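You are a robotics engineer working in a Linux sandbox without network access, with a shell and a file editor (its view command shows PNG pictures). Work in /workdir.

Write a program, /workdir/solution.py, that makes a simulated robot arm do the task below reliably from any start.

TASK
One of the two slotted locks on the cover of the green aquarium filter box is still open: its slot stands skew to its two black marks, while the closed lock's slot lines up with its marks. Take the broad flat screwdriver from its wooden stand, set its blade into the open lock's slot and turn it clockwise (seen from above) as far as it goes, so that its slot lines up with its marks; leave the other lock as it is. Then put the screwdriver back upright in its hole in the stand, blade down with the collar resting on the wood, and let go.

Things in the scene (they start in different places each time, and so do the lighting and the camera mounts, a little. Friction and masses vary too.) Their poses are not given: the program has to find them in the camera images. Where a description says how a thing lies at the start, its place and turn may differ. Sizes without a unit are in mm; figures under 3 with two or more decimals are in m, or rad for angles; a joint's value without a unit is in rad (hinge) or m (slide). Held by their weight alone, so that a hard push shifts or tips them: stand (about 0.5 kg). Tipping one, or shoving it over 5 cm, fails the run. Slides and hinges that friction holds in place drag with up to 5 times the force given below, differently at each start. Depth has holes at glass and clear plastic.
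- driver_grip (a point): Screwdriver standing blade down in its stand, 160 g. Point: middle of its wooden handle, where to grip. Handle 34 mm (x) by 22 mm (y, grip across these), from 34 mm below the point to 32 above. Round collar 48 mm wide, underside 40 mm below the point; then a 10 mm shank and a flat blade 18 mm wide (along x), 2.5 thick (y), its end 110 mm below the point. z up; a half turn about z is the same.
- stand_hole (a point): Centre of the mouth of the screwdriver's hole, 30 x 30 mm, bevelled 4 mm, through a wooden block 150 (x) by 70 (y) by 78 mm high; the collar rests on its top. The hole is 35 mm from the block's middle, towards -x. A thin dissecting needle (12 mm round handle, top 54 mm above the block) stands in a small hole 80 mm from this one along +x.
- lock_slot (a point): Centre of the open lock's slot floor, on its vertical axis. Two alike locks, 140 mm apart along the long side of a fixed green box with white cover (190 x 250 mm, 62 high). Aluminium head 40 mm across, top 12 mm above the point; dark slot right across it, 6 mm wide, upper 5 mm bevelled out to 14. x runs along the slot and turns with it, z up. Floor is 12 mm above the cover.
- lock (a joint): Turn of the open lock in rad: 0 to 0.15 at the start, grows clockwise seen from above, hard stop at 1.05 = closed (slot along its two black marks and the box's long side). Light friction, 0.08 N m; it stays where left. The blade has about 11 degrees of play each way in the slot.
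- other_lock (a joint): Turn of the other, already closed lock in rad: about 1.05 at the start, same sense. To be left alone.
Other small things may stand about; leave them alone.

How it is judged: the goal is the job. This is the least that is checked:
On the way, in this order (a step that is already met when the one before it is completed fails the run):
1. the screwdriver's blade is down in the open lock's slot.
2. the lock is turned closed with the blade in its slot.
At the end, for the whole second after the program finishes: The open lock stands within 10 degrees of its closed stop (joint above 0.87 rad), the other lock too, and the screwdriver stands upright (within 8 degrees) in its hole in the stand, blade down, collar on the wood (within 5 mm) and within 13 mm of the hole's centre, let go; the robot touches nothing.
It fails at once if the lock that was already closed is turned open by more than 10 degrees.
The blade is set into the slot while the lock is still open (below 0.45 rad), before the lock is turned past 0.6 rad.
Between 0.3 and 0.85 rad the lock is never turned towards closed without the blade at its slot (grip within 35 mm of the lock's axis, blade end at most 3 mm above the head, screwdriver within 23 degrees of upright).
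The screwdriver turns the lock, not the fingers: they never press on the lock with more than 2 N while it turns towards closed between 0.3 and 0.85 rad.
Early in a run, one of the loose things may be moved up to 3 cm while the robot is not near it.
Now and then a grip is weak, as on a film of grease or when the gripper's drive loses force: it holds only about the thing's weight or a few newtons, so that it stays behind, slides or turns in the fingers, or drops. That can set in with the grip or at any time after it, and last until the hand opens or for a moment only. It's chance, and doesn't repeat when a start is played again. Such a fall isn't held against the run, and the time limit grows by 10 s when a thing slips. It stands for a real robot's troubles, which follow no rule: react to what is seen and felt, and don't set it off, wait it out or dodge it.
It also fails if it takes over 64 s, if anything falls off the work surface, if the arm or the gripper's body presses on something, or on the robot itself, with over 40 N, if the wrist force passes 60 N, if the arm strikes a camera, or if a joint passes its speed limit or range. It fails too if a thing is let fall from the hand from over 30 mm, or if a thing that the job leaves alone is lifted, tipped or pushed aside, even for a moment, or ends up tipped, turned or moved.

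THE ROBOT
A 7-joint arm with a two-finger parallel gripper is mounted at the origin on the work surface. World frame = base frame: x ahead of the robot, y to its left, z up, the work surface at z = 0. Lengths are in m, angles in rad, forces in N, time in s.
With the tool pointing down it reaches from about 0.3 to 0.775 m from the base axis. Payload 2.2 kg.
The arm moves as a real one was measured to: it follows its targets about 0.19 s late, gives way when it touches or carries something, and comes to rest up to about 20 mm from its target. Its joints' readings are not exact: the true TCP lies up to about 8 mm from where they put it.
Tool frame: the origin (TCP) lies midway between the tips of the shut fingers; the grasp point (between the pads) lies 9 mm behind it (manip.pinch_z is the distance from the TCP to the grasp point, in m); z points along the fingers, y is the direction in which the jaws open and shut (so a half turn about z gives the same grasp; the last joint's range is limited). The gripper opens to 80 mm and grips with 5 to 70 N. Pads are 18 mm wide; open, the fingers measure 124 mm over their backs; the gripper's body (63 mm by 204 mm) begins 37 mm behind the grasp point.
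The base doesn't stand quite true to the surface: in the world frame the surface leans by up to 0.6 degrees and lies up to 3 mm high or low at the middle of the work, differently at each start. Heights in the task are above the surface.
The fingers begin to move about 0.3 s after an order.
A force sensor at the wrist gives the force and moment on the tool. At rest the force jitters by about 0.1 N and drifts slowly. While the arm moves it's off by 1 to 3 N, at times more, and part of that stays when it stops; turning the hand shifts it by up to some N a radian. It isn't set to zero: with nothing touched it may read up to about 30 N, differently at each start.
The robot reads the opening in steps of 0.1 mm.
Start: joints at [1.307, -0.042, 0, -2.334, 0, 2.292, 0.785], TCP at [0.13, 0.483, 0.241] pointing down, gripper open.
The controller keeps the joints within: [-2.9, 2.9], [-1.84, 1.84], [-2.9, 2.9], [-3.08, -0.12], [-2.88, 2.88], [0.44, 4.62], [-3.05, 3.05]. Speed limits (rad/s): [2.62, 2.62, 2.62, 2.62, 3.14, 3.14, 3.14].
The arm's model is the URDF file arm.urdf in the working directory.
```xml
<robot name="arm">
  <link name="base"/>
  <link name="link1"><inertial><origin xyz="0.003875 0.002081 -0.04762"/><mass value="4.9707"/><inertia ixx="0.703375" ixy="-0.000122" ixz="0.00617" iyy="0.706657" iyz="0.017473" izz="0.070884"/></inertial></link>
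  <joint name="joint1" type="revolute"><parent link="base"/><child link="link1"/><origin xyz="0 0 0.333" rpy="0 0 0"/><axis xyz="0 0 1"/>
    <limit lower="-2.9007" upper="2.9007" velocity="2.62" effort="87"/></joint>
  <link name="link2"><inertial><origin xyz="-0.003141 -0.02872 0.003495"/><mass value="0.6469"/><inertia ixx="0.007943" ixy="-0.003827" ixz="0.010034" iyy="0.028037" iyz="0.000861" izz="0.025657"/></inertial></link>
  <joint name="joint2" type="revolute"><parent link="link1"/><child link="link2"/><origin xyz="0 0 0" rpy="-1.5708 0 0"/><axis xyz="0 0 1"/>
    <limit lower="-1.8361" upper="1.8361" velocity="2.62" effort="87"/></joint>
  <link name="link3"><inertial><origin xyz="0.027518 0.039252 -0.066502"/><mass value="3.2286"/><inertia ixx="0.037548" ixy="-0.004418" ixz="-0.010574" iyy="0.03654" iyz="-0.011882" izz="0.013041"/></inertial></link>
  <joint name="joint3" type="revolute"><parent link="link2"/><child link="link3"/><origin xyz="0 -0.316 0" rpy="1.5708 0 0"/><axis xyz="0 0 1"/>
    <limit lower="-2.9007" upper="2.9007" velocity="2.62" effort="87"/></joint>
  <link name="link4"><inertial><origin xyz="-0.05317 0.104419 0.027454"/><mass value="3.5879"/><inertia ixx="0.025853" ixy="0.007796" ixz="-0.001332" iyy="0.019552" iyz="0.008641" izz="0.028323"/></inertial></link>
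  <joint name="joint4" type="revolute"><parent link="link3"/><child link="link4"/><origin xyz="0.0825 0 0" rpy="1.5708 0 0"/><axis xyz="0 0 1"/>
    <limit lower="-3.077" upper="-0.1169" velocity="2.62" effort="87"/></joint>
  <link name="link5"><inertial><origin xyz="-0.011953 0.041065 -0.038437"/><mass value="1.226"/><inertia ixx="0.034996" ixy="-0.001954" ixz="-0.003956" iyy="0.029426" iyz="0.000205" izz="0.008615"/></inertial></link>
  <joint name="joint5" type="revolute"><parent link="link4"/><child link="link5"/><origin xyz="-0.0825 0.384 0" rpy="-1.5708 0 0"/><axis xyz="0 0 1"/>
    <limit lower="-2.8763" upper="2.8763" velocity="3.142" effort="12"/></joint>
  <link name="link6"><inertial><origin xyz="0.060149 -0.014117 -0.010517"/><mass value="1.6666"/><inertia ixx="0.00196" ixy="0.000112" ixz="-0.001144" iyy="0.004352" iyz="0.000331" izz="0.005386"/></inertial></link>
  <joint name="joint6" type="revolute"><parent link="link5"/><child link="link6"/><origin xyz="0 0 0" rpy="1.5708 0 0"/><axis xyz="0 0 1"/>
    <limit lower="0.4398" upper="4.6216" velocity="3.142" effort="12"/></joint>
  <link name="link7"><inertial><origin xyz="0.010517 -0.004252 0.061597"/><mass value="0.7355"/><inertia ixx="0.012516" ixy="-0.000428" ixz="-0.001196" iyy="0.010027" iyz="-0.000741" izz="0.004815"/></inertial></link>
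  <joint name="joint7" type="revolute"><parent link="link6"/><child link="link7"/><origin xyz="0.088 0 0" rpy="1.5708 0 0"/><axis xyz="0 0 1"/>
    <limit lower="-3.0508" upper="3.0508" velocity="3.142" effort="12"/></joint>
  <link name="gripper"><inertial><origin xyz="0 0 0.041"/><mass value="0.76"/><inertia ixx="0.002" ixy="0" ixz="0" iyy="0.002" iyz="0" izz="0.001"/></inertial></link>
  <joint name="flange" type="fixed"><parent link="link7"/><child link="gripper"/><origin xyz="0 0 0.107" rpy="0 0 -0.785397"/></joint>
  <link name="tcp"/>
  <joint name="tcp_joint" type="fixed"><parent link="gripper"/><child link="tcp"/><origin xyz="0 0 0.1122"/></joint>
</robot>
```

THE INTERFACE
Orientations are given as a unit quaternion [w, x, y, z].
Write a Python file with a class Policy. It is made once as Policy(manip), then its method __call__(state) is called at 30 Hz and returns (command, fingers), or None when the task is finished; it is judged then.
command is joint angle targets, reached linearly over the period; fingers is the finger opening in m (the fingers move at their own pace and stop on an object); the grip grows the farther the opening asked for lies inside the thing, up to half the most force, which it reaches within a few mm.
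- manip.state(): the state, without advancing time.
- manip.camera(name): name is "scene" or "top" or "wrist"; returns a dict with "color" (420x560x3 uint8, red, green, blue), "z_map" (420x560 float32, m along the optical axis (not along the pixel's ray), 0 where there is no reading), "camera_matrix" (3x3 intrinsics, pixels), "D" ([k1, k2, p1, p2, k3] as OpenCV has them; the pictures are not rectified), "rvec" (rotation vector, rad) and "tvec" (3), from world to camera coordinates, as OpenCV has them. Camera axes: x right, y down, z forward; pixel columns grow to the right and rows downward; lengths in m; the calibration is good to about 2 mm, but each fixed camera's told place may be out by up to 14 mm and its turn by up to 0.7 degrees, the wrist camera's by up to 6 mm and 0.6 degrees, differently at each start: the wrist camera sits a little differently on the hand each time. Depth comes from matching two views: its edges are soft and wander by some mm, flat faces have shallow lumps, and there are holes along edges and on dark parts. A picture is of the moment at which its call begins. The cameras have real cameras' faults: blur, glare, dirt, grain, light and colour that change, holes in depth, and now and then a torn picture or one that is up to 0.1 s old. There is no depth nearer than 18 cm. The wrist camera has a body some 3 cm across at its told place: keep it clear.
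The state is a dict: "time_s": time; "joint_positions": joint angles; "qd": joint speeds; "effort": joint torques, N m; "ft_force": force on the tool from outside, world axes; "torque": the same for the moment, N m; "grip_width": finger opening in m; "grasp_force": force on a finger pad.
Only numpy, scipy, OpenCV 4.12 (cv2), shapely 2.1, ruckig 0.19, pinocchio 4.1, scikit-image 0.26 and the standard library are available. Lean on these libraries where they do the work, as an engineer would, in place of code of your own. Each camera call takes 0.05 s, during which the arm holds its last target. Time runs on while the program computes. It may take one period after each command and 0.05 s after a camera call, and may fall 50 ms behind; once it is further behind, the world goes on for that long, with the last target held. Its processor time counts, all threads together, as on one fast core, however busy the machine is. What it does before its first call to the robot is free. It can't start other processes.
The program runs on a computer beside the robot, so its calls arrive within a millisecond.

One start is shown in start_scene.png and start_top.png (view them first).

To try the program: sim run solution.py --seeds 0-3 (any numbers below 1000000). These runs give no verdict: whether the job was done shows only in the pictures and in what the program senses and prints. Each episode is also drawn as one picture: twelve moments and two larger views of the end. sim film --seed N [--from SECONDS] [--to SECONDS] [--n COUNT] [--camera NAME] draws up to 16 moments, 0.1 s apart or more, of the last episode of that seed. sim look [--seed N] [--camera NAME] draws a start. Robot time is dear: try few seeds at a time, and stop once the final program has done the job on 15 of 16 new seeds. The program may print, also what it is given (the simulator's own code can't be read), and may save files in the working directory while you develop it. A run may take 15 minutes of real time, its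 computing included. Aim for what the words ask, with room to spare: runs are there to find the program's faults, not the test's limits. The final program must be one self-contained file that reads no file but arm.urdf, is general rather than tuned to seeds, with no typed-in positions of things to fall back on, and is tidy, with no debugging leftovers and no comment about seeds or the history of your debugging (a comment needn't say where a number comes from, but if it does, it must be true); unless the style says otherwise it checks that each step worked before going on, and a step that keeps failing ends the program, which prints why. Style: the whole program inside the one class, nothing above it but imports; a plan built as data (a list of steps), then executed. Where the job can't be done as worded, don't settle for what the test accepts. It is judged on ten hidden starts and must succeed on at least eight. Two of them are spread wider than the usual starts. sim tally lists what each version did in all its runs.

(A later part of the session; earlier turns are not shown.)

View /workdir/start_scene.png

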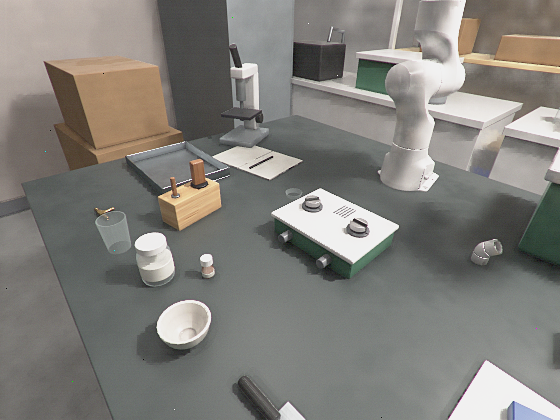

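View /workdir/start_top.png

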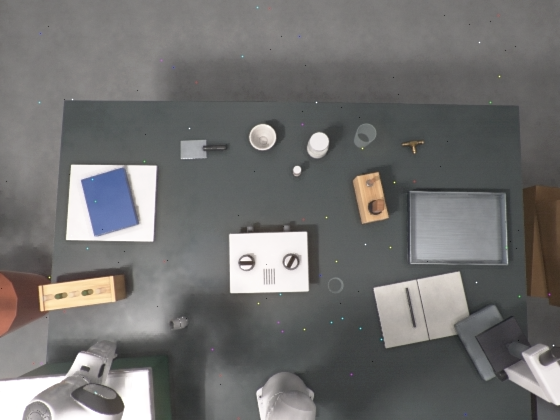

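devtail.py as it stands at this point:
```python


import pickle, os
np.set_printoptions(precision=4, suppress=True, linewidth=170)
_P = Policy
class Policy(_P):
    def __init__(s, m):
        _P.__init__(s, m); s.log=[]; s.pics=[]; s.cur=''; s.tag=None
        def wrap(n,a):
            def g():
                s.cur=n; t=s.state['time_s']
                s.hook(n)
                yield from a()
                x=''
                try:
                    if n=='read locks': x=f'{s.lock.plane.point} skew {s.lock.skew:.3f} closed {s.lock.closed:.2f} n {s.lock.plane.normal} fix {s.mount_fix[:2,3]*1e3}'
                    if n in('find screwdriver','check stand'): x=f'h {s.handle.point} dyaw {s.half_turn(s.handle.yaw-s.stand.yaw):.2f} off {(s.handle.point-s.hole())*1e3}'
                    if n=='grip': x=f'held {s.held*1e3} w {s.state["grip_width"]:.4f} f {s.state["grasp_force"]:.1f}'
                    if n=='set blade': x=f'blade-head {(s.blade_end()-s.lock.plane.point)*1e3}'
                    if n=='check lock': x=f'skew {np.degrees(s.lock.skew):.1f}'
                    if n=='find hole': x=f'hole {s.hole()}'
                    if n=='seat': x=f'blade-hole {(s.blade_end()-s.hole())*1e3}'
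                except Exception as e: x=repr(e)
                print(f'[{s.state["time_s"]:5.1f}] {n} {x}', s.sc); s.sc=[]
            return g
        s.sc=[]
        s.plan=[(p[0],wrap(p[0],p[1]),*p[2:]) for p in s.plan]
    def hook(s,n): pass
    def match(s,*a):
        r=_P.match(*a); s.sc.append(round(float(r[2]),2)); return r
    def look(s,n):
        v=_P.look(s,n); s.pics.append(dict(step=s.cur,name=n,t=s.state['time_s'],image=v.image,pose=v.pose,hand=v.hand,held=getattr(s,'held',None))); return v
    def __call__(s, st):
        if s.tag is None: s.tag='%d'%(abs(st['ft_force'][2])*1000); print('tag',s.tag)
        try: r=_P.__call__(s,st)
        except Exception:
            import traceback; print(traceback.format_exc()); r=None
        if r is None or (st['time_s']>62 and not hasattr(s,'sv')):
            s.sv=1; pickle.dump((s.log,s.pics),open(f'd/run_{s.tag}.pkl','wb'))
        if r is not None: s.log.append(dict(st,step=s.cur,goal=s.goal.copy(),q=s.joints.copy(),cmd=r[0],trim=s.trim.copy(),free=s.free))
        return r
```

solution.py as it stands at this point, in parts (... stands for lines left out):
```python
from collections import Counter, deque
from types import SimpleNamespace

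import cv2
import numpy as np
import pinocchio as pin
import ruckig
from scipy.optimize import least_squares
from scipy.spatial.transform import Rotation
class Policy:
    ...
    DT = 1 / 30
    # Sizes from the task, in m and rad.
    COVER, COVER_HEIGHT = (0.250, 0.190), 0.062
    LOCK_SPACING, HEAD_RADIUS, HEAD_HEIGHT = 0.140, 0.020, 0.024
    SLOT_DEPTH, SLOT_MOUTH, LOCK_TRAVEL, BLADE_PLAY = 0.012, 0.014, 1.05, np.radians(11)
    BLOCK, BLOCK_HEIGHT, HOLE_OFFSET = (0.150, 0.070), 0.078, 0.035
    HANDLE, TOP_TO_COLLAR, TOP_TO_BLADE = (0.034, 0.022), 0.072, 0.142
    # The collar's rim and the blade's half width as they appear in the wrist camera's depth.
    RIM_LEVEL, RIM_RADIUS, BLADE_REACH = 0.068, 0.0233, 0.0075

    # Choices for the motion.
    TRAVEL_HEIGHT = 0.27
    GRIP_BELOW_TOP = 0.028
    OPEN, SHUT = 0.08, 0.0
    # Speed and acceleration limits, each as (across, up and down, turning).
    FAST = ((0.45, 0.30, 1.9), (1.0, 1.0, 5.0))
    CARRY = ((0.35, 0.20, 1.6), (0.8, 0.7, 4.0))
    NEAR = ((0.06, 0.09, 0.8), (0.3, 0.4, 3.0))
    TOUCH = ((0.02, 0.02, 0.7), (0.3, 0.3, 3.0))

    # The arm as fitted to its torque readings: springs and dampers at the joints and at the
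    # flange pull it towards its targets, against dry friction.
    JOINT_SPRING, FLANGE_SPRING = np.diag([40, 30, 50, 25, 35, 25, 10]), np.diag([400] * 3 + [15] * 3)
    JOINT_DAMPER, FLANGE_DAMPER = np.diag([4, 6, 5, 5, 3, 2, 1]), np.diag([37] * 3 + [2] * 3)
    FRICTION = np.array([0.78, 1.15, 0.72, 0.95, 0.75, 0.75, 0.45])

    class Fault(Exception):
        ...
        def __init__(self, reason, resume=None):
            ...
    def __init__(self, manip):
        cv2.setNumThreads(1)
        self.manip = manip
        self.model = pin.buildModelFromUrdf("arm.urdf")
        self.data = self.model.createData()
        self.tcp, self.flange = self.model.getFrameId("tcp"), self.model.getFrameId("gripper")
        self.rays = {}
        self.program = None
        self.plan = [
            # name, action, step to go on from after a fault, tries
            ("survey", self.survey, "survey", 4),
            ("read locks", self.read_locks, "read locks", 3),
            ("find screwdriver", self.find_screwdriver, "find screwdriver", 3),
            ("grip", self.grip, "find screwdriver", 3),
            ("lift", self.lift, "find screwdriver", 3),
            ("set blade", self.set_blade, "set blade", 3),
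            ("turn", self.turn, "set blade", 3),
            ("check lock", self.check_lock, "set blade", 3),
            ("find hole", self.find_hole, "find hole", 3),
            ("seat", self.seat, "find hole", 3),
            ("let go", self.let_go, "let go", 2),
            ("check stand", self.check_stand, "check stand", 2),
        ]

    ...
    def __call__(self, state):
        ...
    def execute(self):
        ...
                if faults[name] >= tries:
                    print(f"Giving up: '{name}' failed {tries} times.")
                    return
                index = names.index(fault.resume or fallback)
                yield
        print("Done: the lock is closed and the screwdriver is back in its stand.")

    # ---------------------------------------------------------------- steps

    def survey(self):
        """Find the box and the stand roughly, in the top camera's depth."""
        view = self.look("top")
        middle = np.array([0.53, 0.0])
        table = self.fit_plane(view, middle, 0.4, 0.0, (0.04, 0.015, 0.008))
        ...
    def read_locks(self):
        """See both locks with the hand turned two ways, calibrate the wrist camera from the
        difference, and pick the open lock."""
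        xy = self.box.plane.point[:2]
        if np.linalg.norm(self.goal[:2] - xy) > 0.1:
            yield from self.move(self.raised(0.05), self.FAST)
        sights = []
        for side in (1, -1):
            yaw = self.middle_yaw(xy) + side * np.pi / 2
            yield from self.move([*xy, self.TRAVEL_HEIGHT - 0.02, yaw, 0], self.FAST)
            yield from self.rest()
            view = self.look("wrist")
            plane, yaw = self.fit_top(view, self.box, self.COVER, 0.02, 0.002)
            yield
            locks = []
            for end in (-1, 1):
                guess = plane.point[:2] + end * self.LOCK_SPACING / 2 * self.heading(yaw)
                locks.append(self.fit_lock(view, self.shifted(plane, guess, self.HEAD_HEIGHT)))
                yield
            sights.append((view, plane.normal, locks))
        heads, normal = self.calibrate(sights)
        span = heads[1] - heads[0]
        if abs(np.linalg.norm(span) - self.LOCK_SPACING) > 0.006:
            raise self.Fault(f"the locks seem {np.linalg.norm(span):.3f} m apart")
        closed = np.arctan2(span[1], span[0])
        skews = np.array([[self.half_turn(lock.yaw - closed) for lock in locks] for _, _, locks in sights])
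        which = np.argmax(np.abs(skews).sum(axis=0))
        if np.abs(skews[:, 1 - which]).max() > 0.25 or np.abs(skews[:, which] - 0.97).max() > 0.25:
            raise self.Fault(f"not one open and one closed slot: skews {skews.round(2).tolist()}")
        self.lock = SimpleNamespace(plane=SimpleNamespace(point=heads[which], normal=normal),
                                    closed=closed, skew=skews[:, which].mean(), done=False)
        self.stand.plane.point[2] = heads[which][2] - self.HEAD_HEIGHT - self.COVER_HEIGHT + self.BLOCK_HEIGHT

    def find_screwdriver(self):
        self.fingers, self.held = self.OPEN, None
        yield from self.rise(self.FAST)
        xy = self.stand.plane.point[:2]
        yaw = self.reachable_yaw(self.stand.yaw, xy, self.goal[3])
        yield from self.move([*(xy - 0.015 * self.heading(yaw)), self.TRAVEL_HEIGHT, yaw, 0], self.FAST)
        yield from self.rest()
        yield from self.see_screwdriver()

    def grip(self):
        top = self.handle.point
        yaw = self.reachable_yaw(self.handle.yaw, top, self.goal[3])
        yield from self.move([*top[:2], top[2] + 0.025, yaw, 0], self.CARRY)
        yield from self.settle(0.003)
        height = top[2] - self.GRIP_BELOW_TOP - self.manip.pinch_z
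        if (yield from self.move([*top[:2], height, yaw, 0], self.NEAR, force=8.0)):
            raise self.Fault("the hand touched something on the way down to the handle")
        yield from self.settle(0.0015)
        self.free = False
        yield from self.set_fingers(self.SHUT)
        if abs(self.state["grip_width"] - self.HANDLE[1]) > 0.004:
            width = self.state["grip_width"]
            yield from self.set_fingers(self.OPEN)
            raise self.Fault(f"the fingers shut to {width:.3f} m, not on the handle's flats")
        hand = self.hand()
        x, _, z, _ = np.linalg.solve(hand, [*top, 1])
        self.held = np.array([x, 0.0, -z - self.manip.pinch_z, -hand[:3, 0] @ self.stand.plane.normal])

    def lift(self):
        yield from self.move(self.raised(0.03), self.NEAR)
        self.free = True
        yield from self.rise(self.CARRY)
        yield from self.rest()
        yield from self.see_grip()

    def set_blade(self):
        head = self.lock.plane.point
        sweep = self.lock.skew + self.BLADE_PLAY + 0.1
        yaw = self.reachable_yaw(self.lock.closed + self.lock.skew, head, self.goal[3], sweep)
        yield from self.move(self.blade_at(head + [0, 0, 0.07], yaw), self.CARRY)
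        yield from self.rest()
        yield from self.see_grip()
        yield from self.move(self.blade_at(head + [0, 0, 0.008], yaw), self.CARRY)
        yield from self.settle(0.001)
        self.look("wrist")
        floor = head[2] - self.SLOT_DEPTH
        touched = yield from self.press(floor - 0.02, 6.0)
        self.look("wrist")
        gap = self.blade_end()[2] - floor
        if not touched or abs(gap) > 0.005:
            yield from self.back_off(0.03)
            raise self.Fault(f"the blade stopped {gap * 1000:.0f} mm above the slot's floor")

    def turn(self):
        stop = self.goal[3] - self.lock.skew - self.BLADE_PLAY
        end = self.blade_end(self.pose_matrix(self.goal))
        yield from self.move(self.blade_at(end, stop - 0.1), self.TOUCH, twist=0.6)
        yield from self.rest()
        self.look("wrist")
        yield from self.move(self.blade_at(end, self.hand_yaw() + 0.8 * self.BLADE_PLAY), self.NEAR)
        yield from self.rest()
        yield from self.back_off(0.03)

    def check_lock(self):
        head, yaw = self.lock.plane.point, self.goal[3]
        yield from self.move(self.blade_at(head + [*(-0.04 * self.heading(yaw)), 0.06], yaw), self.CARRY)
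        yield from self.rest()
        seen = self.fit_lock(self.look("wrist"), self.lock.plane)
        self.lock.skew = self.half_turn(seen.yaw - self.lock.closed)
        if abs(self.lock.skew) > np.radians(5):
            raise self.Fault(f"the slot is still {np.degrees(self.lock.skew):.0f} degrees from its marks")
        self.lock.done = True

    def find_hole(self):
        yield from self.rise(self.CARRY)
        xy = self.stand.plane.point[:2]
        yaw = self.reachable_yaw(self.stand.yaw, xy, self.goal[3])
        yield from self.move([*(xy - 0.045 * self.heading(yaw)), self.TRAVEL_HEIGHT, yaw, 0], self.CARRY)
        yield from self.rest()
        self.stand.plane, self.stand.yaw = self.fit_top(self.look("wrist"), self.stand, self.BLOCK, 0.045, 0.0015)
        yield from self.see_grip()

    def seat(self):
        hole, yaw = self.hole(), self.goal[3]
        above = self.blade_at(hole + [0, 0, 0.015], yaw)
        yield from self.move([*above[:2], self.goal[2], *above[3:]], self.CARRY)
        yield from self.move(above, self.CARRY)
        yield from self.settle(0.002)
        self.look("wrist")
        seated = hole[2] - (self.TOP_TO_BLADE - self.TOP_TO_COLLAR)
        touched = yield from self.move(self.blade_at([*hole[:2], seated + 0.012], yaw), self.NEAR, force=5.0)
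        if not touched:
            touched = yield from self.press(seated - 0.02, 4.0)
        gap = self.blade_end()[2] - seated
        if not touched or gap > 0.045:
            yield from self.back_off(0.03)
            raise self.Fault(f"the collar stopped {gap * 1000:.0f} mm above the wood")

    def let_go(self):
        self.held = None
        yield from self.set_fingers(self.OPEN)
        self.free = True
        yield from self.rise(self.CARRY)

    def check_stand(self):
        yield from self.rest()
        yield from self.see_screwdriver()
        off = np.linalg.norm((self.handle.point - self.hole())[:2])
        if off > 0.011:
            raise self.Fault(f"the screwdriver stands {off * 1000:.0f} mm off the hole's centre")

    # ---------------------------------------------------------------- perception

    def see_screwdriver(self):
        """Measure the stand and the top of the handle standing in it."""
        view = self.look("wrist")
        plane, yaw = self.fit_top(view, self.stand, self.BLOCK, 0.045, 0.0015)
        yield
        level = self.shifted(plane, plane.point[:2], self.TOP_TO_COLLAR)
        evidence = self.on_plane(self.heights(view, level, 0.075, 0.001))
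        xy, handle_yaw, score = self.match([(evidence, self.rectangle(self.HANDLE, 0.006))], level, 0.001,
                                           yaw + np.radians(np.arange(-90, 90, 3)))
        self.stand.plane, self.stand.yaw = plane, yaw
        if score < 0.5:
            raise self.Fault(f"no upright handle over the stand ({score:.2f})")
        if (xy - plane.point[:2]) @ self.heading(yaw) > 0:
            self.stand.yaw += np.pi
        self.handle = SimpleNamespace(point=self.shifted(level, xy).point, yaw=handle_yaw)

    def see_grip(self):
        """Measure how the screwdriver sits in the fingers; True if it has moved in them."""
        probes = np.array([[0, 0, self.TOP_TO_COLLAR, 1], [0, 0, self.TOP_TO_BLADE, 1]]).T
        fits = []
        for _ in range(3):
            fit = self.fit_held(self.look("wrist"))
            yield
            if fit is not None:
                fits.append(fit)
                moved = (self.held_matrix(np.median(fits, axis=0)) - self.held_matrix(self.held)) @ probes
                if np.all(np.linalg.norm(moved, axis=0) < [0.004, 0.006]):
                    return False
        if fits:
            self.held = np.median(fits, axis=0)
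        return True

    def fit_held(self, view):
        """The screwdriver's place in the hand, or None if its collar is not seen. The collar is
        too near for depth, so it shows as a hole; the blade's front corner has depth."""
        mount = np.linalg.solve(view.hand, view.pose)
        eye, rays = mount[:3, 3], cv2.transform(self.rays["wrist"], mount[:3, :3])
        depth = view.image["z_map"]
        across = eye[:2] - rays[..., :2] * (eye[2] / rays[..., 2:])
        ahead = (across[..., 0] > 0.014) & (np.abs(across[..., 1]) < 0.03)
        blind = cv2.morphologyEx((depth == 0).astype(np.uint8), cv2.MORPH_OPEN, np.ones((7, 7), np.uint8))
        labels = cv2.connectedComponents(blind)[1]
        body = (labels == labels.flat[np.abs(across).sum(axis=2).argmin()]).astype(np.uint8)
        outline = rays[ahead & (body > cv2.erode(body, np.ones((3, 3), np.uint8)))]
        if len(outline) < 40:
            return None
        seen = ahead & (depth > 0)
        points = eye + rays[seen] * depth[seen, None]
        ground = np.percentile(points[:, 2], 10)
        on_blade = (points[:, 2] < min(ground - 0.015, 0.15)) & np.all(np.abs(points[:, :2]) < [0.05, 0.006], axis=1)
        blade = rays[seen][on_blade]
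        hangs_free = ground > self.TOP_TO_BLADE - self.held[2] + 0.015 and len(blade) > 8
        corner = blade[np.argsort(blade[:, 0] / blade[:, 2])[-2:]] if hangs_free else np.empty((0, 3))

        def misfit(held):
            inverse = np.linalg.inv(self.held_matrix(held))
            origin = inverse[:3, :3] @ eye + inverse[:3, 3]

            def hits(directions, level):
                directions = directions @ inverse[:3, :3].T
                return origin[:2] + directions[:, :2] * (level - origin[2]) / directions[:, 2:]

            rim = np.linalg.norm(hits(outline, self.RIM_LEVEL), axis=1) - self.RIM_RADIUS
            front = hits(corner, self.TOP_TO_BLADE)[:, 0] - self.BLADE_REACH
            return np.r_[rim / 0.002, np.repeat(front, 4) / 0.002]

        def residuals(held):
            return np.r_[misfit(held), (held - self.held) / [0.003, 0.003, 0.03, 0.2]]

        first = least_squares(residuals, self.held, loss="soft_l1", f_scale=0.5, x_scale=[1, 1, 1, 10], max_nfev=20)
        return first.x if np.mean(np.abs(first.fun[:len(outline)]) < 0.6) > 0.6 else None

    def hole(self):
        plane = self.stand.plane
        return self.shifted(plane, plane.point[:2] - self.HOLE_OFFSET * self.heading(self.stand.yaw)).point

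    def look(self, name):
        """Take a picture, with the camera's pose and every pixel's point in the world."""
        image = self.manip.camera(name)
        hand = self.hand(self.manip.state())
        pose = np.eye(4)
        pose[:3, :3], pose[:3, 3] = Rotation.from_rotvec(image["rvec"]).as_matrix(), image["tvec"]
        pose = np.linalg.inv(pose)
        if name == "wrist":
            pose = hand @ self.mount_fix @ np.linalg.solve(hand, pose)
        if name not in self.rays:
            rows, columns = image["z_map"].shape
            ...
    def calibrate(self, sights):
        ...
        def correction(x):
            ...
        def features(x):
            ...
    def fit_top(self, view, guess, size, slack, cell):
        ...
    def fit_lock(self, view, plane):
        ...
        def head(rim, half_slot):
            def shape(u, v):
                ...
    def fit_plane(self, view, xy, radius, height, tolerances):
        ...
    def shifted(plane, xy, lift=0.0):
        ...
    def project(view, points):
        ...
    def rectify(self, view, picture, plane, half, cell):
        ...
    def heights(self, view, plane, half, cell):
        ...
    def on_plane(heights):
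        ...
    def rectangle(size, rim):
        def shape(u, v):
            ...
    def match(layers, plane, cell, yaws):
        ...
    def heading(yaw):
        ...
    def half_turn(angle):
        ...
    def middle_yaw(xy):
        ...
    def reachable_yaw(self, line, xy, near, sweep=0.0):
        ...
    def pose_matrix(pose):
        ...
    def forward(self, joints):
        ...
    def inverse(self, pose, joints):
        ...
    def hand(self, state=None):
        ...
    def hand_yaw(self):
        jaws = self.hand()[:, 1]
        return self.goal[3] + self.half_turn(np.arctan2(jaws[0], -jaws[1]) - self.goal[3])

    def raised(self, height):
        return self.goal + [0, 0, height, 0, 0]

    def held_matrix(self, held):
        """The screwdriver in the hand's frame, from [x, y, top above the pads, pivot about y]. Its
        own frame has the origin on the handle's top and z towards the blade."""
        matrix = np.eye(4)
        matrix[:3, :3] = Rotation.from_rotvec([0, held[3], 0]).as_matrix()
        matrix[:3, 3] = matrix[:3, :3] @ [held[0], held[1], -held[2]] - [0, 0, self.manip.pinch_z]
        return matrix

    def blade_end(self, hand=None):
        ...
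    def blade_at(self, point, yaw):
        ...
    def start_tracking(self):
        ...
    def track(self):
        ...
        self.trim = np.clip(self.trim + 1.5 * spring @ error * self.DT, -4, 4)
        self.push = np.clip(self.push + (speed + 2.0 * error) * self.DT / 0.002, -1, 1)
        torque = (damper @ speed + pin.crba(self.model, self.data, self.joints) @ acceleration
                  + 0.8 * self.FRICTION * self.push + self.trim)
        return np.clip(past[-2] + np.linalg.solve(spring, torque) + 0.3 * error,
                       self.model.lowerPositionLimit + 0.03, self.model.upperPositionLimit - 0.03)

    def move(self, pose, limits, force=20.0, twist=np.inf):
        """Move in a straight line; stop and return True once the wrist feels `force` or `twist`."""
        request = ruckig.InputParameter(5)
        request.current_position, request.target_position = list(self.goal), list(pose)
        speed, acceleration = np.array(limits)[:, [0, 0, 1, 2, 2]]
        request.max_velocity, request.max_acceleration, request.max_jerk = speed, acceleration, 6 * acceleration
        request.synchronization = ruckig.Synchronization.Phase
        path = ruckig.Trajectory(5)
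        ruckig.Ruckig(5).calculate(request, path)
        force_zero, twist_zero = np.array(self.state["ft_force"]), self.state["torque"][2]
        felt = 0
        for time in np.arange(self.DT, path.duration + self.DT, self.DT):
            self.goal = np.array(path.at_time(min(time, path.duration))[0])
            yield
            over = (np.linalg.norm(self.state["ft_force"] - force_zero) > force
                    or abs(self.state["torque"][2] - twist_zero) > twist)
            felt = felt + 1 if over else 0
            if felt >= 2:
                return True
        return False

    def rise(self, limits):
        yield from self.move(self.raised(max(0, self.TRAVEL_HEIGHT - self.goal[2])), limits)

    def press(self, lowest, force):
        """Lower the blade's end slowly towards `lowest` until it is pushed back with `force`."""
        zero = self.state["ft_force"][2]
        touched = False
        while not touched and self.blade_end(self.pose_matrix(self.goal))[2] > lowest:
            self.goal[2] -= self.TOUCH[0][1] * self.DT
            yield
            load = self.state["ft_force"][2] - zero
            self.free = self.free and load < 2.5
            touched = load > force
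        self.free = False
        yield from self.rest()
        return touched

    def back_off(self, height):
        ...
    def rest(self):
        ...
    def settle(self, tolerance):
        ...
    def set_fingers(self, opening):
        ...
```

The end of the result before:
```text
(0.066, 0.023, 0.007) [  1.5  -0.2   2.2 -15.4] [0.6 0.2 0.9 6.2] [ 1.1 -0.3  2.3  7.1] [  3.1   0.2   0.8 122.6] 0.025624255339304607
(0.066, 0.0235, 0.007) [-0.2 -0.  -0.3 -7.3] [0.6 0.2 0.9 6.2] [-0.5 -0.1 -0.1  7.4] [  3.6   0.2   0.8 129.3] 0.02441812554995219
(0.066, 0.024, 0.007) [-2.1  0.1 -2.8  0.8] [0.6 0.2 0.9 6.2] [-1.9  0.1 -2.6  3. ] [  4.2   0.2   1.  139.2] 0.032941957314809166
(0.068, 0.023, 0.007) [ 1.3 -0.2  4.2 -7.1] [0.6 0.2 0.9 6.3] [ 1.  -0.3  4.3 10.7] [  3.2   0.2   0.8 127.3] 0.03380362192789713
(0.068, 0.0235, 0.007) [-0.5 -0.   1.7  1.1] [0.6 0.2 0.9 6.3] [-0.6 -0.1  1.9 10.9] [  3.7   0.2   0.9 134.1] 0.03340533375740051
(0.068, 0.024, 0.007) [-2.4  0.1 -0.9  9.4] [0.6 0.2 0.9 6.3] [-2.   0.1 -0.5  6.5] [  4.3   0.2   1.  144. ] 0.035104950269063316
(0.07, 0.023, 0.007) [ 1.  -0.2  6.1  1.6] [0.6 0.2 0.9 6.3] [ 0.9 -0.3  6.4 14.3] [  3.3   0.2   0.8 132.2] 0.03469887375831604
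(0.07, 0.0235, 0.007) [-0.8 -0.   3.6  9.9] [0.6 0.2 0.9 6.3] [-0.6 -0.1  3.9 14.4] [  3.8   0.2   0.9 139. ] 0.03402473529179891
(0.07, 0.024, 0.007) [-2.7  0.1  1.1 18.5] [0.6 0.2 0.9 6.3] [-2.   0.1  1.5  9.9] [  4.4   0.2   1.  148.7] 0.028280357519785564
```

```bash
cd /workdir; python3 - <<'E'
s=open('solution.py').read()
def rep(a,b,n=1):
    global s
    assert s.count(a)>=1,a
    s=s.replace(a,b)
def between(a,b,new):
    global s
    i=s.index(a);j=s.index(b,i);s=s[:i]+new+s[j:]
rep("0.068, 0.0233, 0.0075","0.0665, 0.0235, 0.0072")
between("        seen = ahead & (depth > 0)","        def misfit(held)",'''        corner = np.empty((0, 3))
        if self.free:
            seen = ahead & (depth > 0)
            points = eye + rays[seen] * depth[seen, None]
            blade = rays[seen][np.all(np.abs(points) < [0.05, 0.006, 0.15], axis=1)]
            if len(blade) > 8:
                corner = blade[np.argsort(blade[:, 0] / blade[:, 2])[-2:]]

''')
between("        def misfit(held)","    def hole(self)",'''        def residuals(held):
            inverse = np.linalg.inv(self.held_matrix(held))
            origin = inverse[:3, :3] @ eye + inverse[:3, 3]

            def hits(directions, level):
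                directions = directions @ inverse[:3, :3].T
                return origin[:2] + directions[:, :2] * (level - origin[2]) / directions[:, 2:]

            rim = np.linalg.norm(hits(outline, self.RIM_LEVEL), axis=1) - self.RIM_RADIUS
            front = hits(corner, self.TOP_TO_BLADE)[:, 0] - self.BLADE_REACH
            return np.r_[rim / 0.002, np.repeat(front, 4) / 0.002, (held - self.held) / [0.003, 0.003, 0.03, 0.15]]

        fit = least_squares(residuals, self.held, loss="soft_l1", f_scale=0.5, x_scale=[1, 1, 1, 10], max_nfev=20)
        return fit.x if np.mean(np.abs(fit.fun[:len(outline)]) < 0.6) > 0.6 else None

''')
between("    def see_grip(self):","    def fit_held",'''    def see_grip(self):
        """Check how the screwdriver sits in the fingers, and note it if it has moved in them."""
        probes = np.array([[0, 0, self.TOP_TO_COLLAR, 1], [0, 0, self.TOP_TO_BLADE, 1]]).T
        fits = []
        for _ in range(3):
            fit = self.fit_held(self.look("wrist"))
            yield
            if fit is not None:
                fits.append(fit)
                moved = (self.held_matrix(np.median(fits, axis=0)) - self.held_matrix(self.held)) @ probes
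                if np.all(np.linalg.norm(moved, axis=0) < [0.004, 0.006]):
                    return
        if len(fits) > 1:
            self.held = np.median(fits, axis=0)
            self.note_slip("it has moved in the fingers")

''')
between("        self.plan = [","    # ---------------------------------------------------------------- steps",'''        self.held, self.slipped, self.lock_closed = None, False, False
        Step = namedtuple("Step", "name action fallback tries for_lock", defaults=[False])
        self.plan = [
            Step("survey", self.survey, "survey", 4),
            Step("read locks", self.read_locks, "read locks", 3),
            Step("find screwdriver", self.find_screwdriver, "find screwdriver", 3),
            Step("grip", self.grip, "find screwdriver", 4),
            Step("lift", self.lift, "find hole", 4),
            Step("set blade", self.set_blade, "set blade", 4, for_lock=True),
            Step("renew grip", self.renew_grip, "renew grip", 2, for_lock=True),
            Step("turn", self.turn, "renew grip", 4, for_lock=True),
            Step("withdraw", self.withdraw, "set blade", 3, for_lock=True),
            Step("find hole", self.find_hole, "find hole", 3),
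            Step("seat", self.seat, "find hole", 4),
            Step("let go", self.let_go, "let go", 2),
            Step("check job", self.check_job, "find screwdriver", 4),
        ]

    # ---------------------------------------------------------------- execution

    def __call__(self, state):
        self.state = state
        if self.program is None:
            self.start_tracking()
            self.program = self.execute()
        try:
            next(self.program)
        except StopIteration:
            return None
        return self.track(), self.fingers

    def execute(self):
        """Run the plan; after a fault go on from the step's fallback, until it has used its tries."""
        names = [step.name for step in self.plan]
        faults = Counter()
        index = 0
        while index < len(self.plan):
            step = self.plan[index]
            index += 1
            if step.for_lock and self.lock_closed:
                continue
            try:
                for _ in step.action():
                    yield
                    self.feel_grip()
            except self.Fault as fault:
                faults[step.name] += 1
                print(f"{self.state['time_s']:.1f} s, {step.name}: {fault}")
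                if faults[step.name] >= step.tries:
                    print(f"Giving up: '{step.name}' failed {step.tries} times.")
                    return
                index = names.index(fault.resume or step.fallback)
                yield
        print("Done: the lock is closed and the screwdriver is back in its stand.")

    def feel_grip(self):
        if self.held is None:
            return
        if self.state["grip_width"] < self.HANDLE[1] - 0.008:
            self.held = None
            raise self.Fault("the screwdriver is no longer in the hand", "find screwdriver")
        if self.state["grasp_force"] < 15:
            self.note_slip("the fingers have lost force")
        if self.state["grip_width"] > self.HANDLE[1] + 0.005:
            self.note_slip("the handle has pried the fingers open")

    def note_slip(self, sign):
        if not self.slipped:
            print(f"{self.state['time_s']:.1f} s, weak grip on the screwdriver: {sign}")
        self.slipped = True

''')
rep("import Counter, deque","import Counter, deque, namedtuple")
rep(", done=False)",")")
between("    def find_screwdriver(self):","    # ---------------------------------------------------------------- perception",'''    def find_screwdriver(self):
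        self.fingers, self.free = self.OPEN, True
        yield from self.rise(self.FAST)
        xy = self.stand.plane.point[:2]
        yaw = self.reachable_yaw(self.stand.yaw, xy, self.goal[3])
        yield from self.move([*(xy - 0.015 * self.heading(yaw)), self.TRAVEL_HEIGHT, yaw, 0], self.FAST)
        yield from self.rest()
        yield from self.see_screwdriver()

    def grip(self):
        top = self.handle.point
        yaw = self.reachable_yaw(self.handle.yaw, top, self.goal[3])
        yield from self.move([*top[:2], top[2] + 0.025, yaw, 0], self.CARRY)
        yield from self.settle(0.003)
        if (yield from self.move(self.grip_pose(top, yaw), self.NEAR, force=8.0)):
            raise self.Fault("the hand touched something on the way down to the handle")
        yield from self.settle(0.0015)
        self.free = False
        if not (yield from self.close_on(top)):
            yield from self.set_fingers(self.OPEN)
            raise self.Fault("the fingers did not shut firmly on the handle's flats")

    def lift(self):
        yield from self.move(self.raised(0.03), self.NEAR)
        self.free = True
        yield from self.rise(self.CARRY)
        yield from self.rest()
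        yield from self.see_grip()
        if self.slipped:
            raise self.Fault("putting the screwdriver back to grip it anew")

    def set_blade(self):
        head = self.lock.plane.point
        sweep = self.lock.skew + self.BLADE_PLAY + self.OVERTURN
        yaw = self.reachable_yaw(self.lock.closed + self.lock.skew, head, self.goal[3], sweep)
        yield from self.move(self.blade_at(head + [0, 0, 0.075], yaw), self.CARRY)
        yield from self.rest()
        yield from self.see_grip()
        yield from self.move(self.blade_at(head + [0, 0, 0.008], yaw), self.CARRY)
        yield from self.settle(0.001)
        floor = head[2] - self.SLOT_DEPTH
        touched = yield from self.press(floor - 0.025)
        yield from self.see_grip()
        gap = self.blade_end()[2] - floor
        if not touched or abs(gap) > 0.005:
            yield from self.back_off()
            raise self.Fault(f"the blade stopped {gap * 1000:.0f} mm above the slot's floor")
        self.lock.stop = yaw - self.lock.skew - self.BLADE_PLAY

    def renew_grip(self):
        """After a slip, grip anew while the screwdriver stands in the slot between the fingers."""
        if not self.slipped:
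            return
        foot = self.lock.plane.point - [0, 0, self.SLOT_DEPTH]
        top, yaw = foot + self.TOP_TO_BLADE * self.lock.plane.normal, self.goal[3]
        yield from self.move(self.blade_at(foot, yaw), self.TOUCH)
        yield from self.rest()
        self.held = None
        yield from self.set_fingers(self.state["grip_width"] + 0.012)
        self.free = True
        yield from self.move(self.grip_pose(top, yaw), self.NEAR)
        yield from self.settle(0.002)
        self.free = False
        if not (yield from self.close_on(top)):
            self.held = np.array([0, 0, self.GRIP_BELOW_TOP, 0])
            raise self.Fault("the fingers did not shut firmly on the handle's flats")
        yield from self.see_grip()
        self.slipped = False

    def turn(self):
        """Turn clockwise, the last part slowly until the stop is felt, then take the load off."""
        end = self.blade_end(self.pose_matrix(self.goal))
        if self.goal[3] > self.lock.stop:
            yield from self.move(self.blade_at(end, self.lock.stop), self.TURN, twist=0.7, until_slip=True)
            yield from self.rest()
        if not self.slipped:
            yield from self.move(self.blade_at(end, self.lock.stop - self.OVERTURN), self.TOUCH,
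                                 twist=0.2, until_slip=True)
        yield from self.move(self.blade_at(end, self.hand_yaw() + 1.3 * self.BLADE_PLAY), self.TURN)
        yield from self.rest()
        yield from self.see_grip()
        if self.slipped:
            raise self.Fault("the grip gave way")

    def withdraw(self):
        """Lift the blade out and see whether the slot lines up with its marks."""
        yield from self.back_off()
        head, yaw = self.lock.plane.point, self.goal[3]
        yield from self.move(self.blade_at(head + [*(-0.04 * self.heading(yaw)), 0.075], yaw), self.CARRY)
        yield from self.rest()
        seen = yield from self.persist(lambda: self.fit_lock(self.look("wrist"), self.lock.plane))
        self.lock.skew = self.half_turn(seen.yaw - self.lock.closed)
        if self.lock.skew > np.radians(5):
            raise self.Fault(f"the slot is still {np.degrees(self.lock.skew):.0f} degrees from its marks")
        self.lock_closed = True

    def find_hole(self):
        hole = self.hole()
        yaw = self.reachable_yaw(self.stand.yaw, hole, self.goal[3])
        above = self.blade_at(hole + [*(-0.015 * self.heading(yaw)), 0.085], yaw)
        if above[2] - self.goal[2] > 0.02:
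            yield from self.move(self.raised(above[2] - self.goal[2]), self.CARRY)
        yield from self.move(above, self.CARRY)
        yield from self.rest()
        self.stand.plane, self.stand.yaw = self.fit_top(self.look("wrist"), self.stand, self.BLOCK, 0.045, 0.0015)
        yield
        yield from self.see_grip()

    def seat(self):
        hole, yaw = self.hole(), self.goal[3]
        yield from self.move(self.blade_at(hole + [0, 0, 0.015], yaw), self.CARRY)
        yield from self.settle(0.002)
        seated = hole[2] - (self.TOP_TO_BLADE - self.TOP_TO_COLLAR)
        touched = yield from self.move(self.blade_at([*hole[:2], seated + 0.008], yaw), self.NEAR, force=5.0)
        if not touched:
            touched = yield from self.press(seated - 0.025)
        gap = self.blade_end()[2] - seated
        if not touched or gap > 0.025:
            yield from self.back_off()
            raise self.Fault(f"the collar stopped {gap * 1000:.0f} mm above the wood")

    def let_go(self):
        self.held = None
        yield from self.set_fingers(self.OPEN)
        if self.state["grip_width"] < self.OPEN - 0.01:
            raise self.Fault("the fingers did not open")
        self.free = True
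        yield from self.rise(self.CARRY)

    def check_job(self):
        yield from self.move([*self.goal[:4], 0], self.CARRY)
        yield from self.rest()
        yield from self.see_screwdriver()
        if not self.lock_closed:
            raise self.Fault("the lock is still open", "grip")
        off = np.linalg.norm((self.handle.point - self.hole())[:2])
        if off > 0.010:
            raise self.Fault(f"the screwdriver stands {off * 1000:.0f} mm off the hole's centre", "grip")

''')
rep("    def see_screwdriver(self):",'''    def persist(self, measure):
        """Give a measurement up to three pictures, as one may be torn or dazzled."""
        for _ in range(2):
            try:
                return measure()
            except self.Fault:
                yield
        return measure()

    def see_screwdriver(self):''')
rep("    def held_matrix(",'''    def grip_pose(self, top, yaw):
        return np.array([*top[:2], top[2] - self.GRIP_BELOW_TOP - self.manip.pinch_z, yaw, 0])

    def held_matrix(''')
rep("    TOUCH = ((0.02, 0.02, 0.7), (0.3, 0.3, 3.0))\n","    TURN = ((0.02, 0.02, 0.8), (0.3, 0.3, 3.0))\n    TOUCH = ((0.02, 0.02, 0.25), (0.3, 0.3, 3.0))\n")
rep("    OPEN, SHUT =","    OVERTURN = 0.35\n    OPEN, SHUT =")
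rep("twist=np.inf):","twist=np.inf, until_slip=False):")
rep("if felt >= 2:","if felt >= 2 or (until_slip and self.slipped):")
between("    def press(","    def rest(",'''    def press(self, lowest):
        """Lower the blade's end slowly towards `lowest`; True once something holds it up, and then
        stay lightly pressed on that."""
        forces = deque([self.state["ft_force"][2]], maxlen=10)
        zero, touched = forces[0], False
        while not touched and self.blade_end(self.pose_matrix(self.goal))[2] > lowest:
            self.goal[2] -= self.TOUCH[0][1] * self.DT
            yield
            load, lag = self.state["ft_force"][2] - zero, self.hand()[2, 3] - self.goal[2]
            self.free = self.free and load < 2.0 and lag < 0.0055
            touched = load > 5.0 or (load > 2.0 and lag > 0.009)
        self.free = False
        yield from self.move(self.raised(max(0, self.hand()[2, 3] - 0.004 - self.goal[2])), self.TOUCH)
        yield from self.rest()
        return touched

    def back_off(self):
        yield from self.move(self.raised(self.hand()[2, 3] - self.goal[2] + 0.025), self.NEAR, force=40.0)
        self.free = True

    def close_on(self, top):
        """Shut the fingers on the upright handle whose top is at `top`; True if they hold it."""
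        yield from self.set_fingers(self.SHUT)
        if abs(self.state["grip_width"] - self.HANDLE[1]) > 0.004 or self.state["grasp_force"] < 15:
            return False
        hand = self.hand()
        x, _, z, _ = np.linalg.solve(hand, [*top, 1])
        self.held = np.array([x, 0.0, -z - self.manip.pinch_z, -hand[:3, 0] @ self.stand.plane.normal])
        self.slipped = False
        return True

''')
rep('''        forces = deque([self.state["ft_force"][2]], maxlen=10)
        zero, touched = forces[0], False''','''        zero, touched = self.state["ft_force"][2], False''')
open('solution.py','w').write(s)
s=open('devtail.py').read()
rep("s.plan=[(p[0],wrap(p[0],p[1]),*p[2:]) for p in s.plan]","s.plan=[p._replace(action=wrap(p[0],p[1])) for p in s.plan]")
rep("'check stand'","'check job'");rep("'check lock'","'withdraw'")
rep("    def look(s,n):","""    def fit_held(s,v):
        r=_P.fit_held(s,v); s.sc.append(None if r is None else tuple(((r-s.held)*1e3).round().astype(int).tolist())); return r
    def look(s,n):""")
rep("name=n,","name=n,free=s.free,")
open('devtail.py','w').write(s)
E
cat solution.py devtail.py > dev.py; sim run dev.py --seeds 3-8
```

```text
seed 3: ran (33.67 s, 0.1 s of it while the program computed)
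  peaks (forces smoothed over 0.04 s; joint_speed as a share of its limit): {'wrist_N': 3.95, 'joint_speed': 0.77}
  printed:
    tag 580
    [  0.2] survey  [0.84, 0.79]
    [  5.4] read locks [0.5781 0.163  0.0906] skew 0.931 closed 1.61 n [-0.0297  0.0035  0.9996] fix [-1.4958 -0.6716] [0.82, 0.63, 0.72, 0.81, 0.69, 0.61]
    [  7.7] find screwdriver h [ 0.4836 -0.1822  0.1526] dyaw -0.23 off [ 0.7627  1.0864 72.0044] [0.72, 0.82]
    [ 10.9] grip held [ 0.0946  0.     28.4408 26.9782] w 0.0219 f 35.0 []
    [ 13.1] lift  [(-1, -1, 0, -11)]
    [ 18.0] set blade blade-head [  0.804    0.0238 -11.1706] [(-1, -1, 0, -3), (0, 0, 0, -32)]
    [ 18.0] renew grip  []
    [ 22.0] turn  [(0, 0, 0, -60), (0, 0, 0, -36)]
    [ 23.7] withdraw skew 0.4 [0.67]
    25.4 s, find hole: no 0.15 x 0.07 m top under the wrist camera (0.49)
    [ 25.9] find hole hole [ 0.4812 -0.1834  0.0805] [0.49, 0.5, (-1, 0, 1, -4)]
    [ 29.4] seat blade-hole [  2.2707  -1.2578 -69.4316] []
    [ 31.7] let go  []
    [ 32.3] check job h [ 0.4839 -0.1874  0.1528] dyaw 0.01 off [ 0.6237 -3.6295 72.0647] [0.71, 0.81]
    Done: the lock is closed and the screwdriver is back in its stand.
seed 4: ran (31.76 s, 0.06 s of it while the program computed)
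  peaks (forces smoothed over 0.04 s; joint_speed as a share of its limit): {'wrist_N': 7.08, 'joint_speed': 0.74}
  printed:
    tag 2501
    [  0.1] survey  [0.85, 0.79]
    [  5.3] read locks [0.6297 0.32   0.089 ] skew 0.951 closed 1.32 n [-0.0154  0.0036  0.9999] fix [-1.6869 -0.3099] [0.86, 0.74, 0.74, 0.87, 0.75, 0.69]
    [  7.4] find screwdriver h [ 0.6466 -0.0756  0.1532] dyaw 0.11 off [ 2.8542  1.2939 72.0196] [0.76, 0.81]
    [ 10.7] grip held [-0.2655  0.     28.2805  5.1035] w 0.0219 f 34.8 []
    [ 12.8] lift  [(0, 0, -1, 7)]
    [ 17.1] set blade blade-head [  0.465    0.4966 -11.8071] [(0, 0, -1, 6), (1, 0, -1, -31)]
    [ 17.1] renew grip  []
    [ 20.9] turn  [(1, 0, -1, -38)]
    [ 22.6] withdraw skew -0.3 [0.74]
    [ 24.8] find hole hole [ 0.6437 -0.0771  0.0811] [0.79, (0, 0, 1, -3)]
    [ 27.6] seat blade-hole [  0.954   -0.0946 -69.8097] []
    [ 29.9] let go  []
    [ 30.4] check job h [ 0.6454 -0.0789  0.1532] dyaw 0.01 off [ 1.4787 -1.8609 72.0448] [0.77, 0.82]
    Done: the lock is closed and the screwdriver is back in its stand.
seed 5: ran (21.02 s, 0.05 s of it while the program computed)
  peaks (forces smoothed over 0.04 s; joint_speed as a share of its limit): {'wrist_N': 43.22, 'joint_speed': 0.69}
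  printed:
    tag 1639
    [  0.2] survey  [0.79, 0.78]
    [  5.6] read locks [0.6653 0.1054 0.0892] skew 0.982 closed 1.44 n [-0.021  -0.0031  0.9998] fix [-4.7622 -1.5754] [0.81, 0.61, 0.64, 0.8, 0.67, 0.74]
    [  7.8] find screwdriver h [ 0.4325 -0.058   0.1497] dyaw 0.01 off [ 0.8832  1.0498 72.0136] [0.75, 0.8]
    [ 11.0] grip held [ 0.0972  0.     28.6031 17.2471] w 0.0219 f 35.0 []
    13.3 s, weak grip on the screwdriver: it has moved in the fingers
    13.3 s, lift: putting the screwdriver back to grip it anew
    [ 14.4] find hole hole [ 0.4311 -0.059   0.0777] [(3, -2, 11, -10), (3, -2, 11, -10), (3, -2, 13, -16), 0.7, (34, 0, 117, -109), (34, 0, 117, -109), (34, 0, 117, -106)]
    17.8 s, seat: the collar stopped 193 mm above the wood
    19.2 s, find hole: too little depth on the surface
    19.4 s, find hole: too little depth on the surface
    19.7 s, find hole: too little depth on the surface
    Giving up: 'find hole' failed 3 times.
seed 6: ran (30.52 s, 0.1 s of it while the program computed)
  peaks (forces smoothed over 0.04 s; joint_speed as a share of its limit): {'wrist_N': 3.6, 'joint_speed': 0.78}
  printed:
    tag 1021
    [  0.2] survey  [0.85, 0.79]
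    [  5.9] read locks [0.4465 0.1346 0.0977] skew 1.000 closed 1.50 n [-0.0128 -0.0014  0.9999] fix [-1.1033 -2.1051] [0.87, 0.7, 0.67, 0.85, 0.74, 0.71]
    [  8.0] find screwdriver h [ 0.4891 -0.0932  0.1609] dyaw 0.03 off [ 0.1393  2.1731 71.9782] [0.76, 0.8]
    [ 11.2] grip held [-0.3193  0.     28.4418 12.4335] w 0.0219 f 35.0 []
    [ 13.2] lift  [(-2, 0, -1, -9)]
    18.4 s, weak grip on the screwdriver: it has moved in the fingers
    [ 18.4] set blade blade-head [  8.6033  -5.7844 -12.4558] [(-3, 0, -2, -4), (0, 0, -1, -89), (1, 0, -1, -95), (0, 0, -1, -75)]
    21.2 s, weak grip on the screwdriver: it has moved in the fingers
    [ 21.2] renew grip  [(9, 0, 0, -90), (8, 0, 0, -80), (7, 0, 0, -47)]
    [ 25.3] turn  [(1, 0, 0, -30)]
    [ 27.0] withdraw skew -0.5 [0.76]
    28.7 s, find hole: no 0.15 x 0.07 m top under the wrist camera (0.42)
    28.9 s, find hole: no 0.15 x 0.07 m top under the wrist camera (0.42)
    29.2 s, find hole: no 0.15 x 0.07 m top under the wrist camera (0.42)
    Giving up: 'find hole' failed 3 times.
seed 7: ran (35.84 s, 0.17 s of it while the program computed)
  peaks (forces smoothed over 0.04 s; joint_speed as a share of its limit): {'wrist_N': 4.26, 'joint_speed': 0.75}
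  printed:
    tag 694
    [  0.2] survey  [0.86, 0.79]
    [  5.5] read locks [0.6116 0.1787 0.0954] skew 1.012 closed 1.41 n [-0.0247 -0.0022  0.9997] fix [-1.1261  1.4854] [0.85, 0.65, 0.73, 0.84, 0.66, 0.66]
    [  7.5] find screwdriver h [ 0.5    -0.1325  0.1559] dyaw -0.14 off [ 0.0736  1.7764 71.9946] [0.76, 0.82]
    [ 10.7] grip held [-0.0779  0.     28.428  19.6435] w 0.0219 f 35.0 []
    [ 12.8] lift  [(0, 0, 1, -11)]
    18.2 s, weak grip on the screwdriver: it has moved in the fingers
    [ 18.2] set blade blade-head [  6.6117  -4.2031 -12.0022] [(1, 0, 0, -19), (3, 0, -1, -89), (2, 0, 0, -78), (2, 0, -1, -63)]
    [ 21.0] renew grip  [(7, 1, 1, -67), (7, 1, 1, -82)]
    [ 25.1] turn  [(7, 1, 1, -75)]
    [ 26.8] withdraw skew -0.2 [0.69]
    28.8 s, weak grip on the screwdriver: it has moved in the fingers
    [ 28.8] find hole hole [ 0.4988 -0.1352  0.0839] [0.75, (5, 1, 1, 3), (5, 1, 2, -5), (5, 1, 2, -4)]
    [ 31.6] seat blade-hole [  1.1737  -0.2542 -68.2735] []
    [ 33.9] let go  []
    [ 34.5] check job h [ 0.499  -0.1381  0.1559] dyaw 0.03 off [ 0.5737 -3.2695 72.0284] [0.77, 0.8]
    Done: the lock is closed and the screwdriver is back in its stand.
seed 8: ran (28.07 s)
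  peaks (forces smoothed over 0.04 s; joint_speed as a share of its limit): {'wrist_N': 4.38, 'joint_speed': 0.76}
  printed:
    tag 6008
    [  0.1] survey  [0.86, 0.77]
    [  5.2] read locks [0.5674 0.1749 0.0921] skew 0.909 closed 1.73 n [-0.0173  0.0023  0.9998] fix [0.3685 1.9195] [0.85, 0.74, 0.7, 0.82, 0.73, 0.68]
    [  7.7] find screwdriver h [ 0.4589 -0.222   0.1555] dyaw 0.21 off [ 1.0809  1.2956 71.9883] [0.75, 0.83]
    [ 10.9] grip held [-0.3969  0.     28.4052  9.5881] w 0.0219 f 34.9 []
    [ 13.0] lift  [(0, 0, 1, -8)]
    [ 18.6] set blade blade-head [  1.2532   0.099  -12.6209] [(0, 0, 0, -2), (1, 0, 1, -23)]
    [ 18.6] renew grip  []
    [ 22.5] turn  [(2, 0, 0, -66)]
    [ 24.2] withdraw skew -0.0 [0.74]
    26.2 s, find hole: no 0.15 x 0.07 m top under the wrist camera (0.49)
    26.5 s, find hole: no 0.15 x 0.07 m top under the wrist camera (0.49)
    26.7 s, find hole: no 0.15 x 0.07 m top under the wrist camera (0.50)
    Giving up: 'find hole' failed 3 times.
seed 3 drawn, picture: /workdir/pics/film_17_3.png
seed 4 drawn, picture: /workdir/pics/film_17_4.png
seed 5 drawn, picture: /workdir/pics/film_17_5.png
seed 6 drawn, picture: /workdir/pics/film_17_6.png
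seed 7 drawn, picture: /workdir/pics/film_17_7.png
seed 8 drawn, picture: /workdir/pics/film_17_8.png
6 run
```

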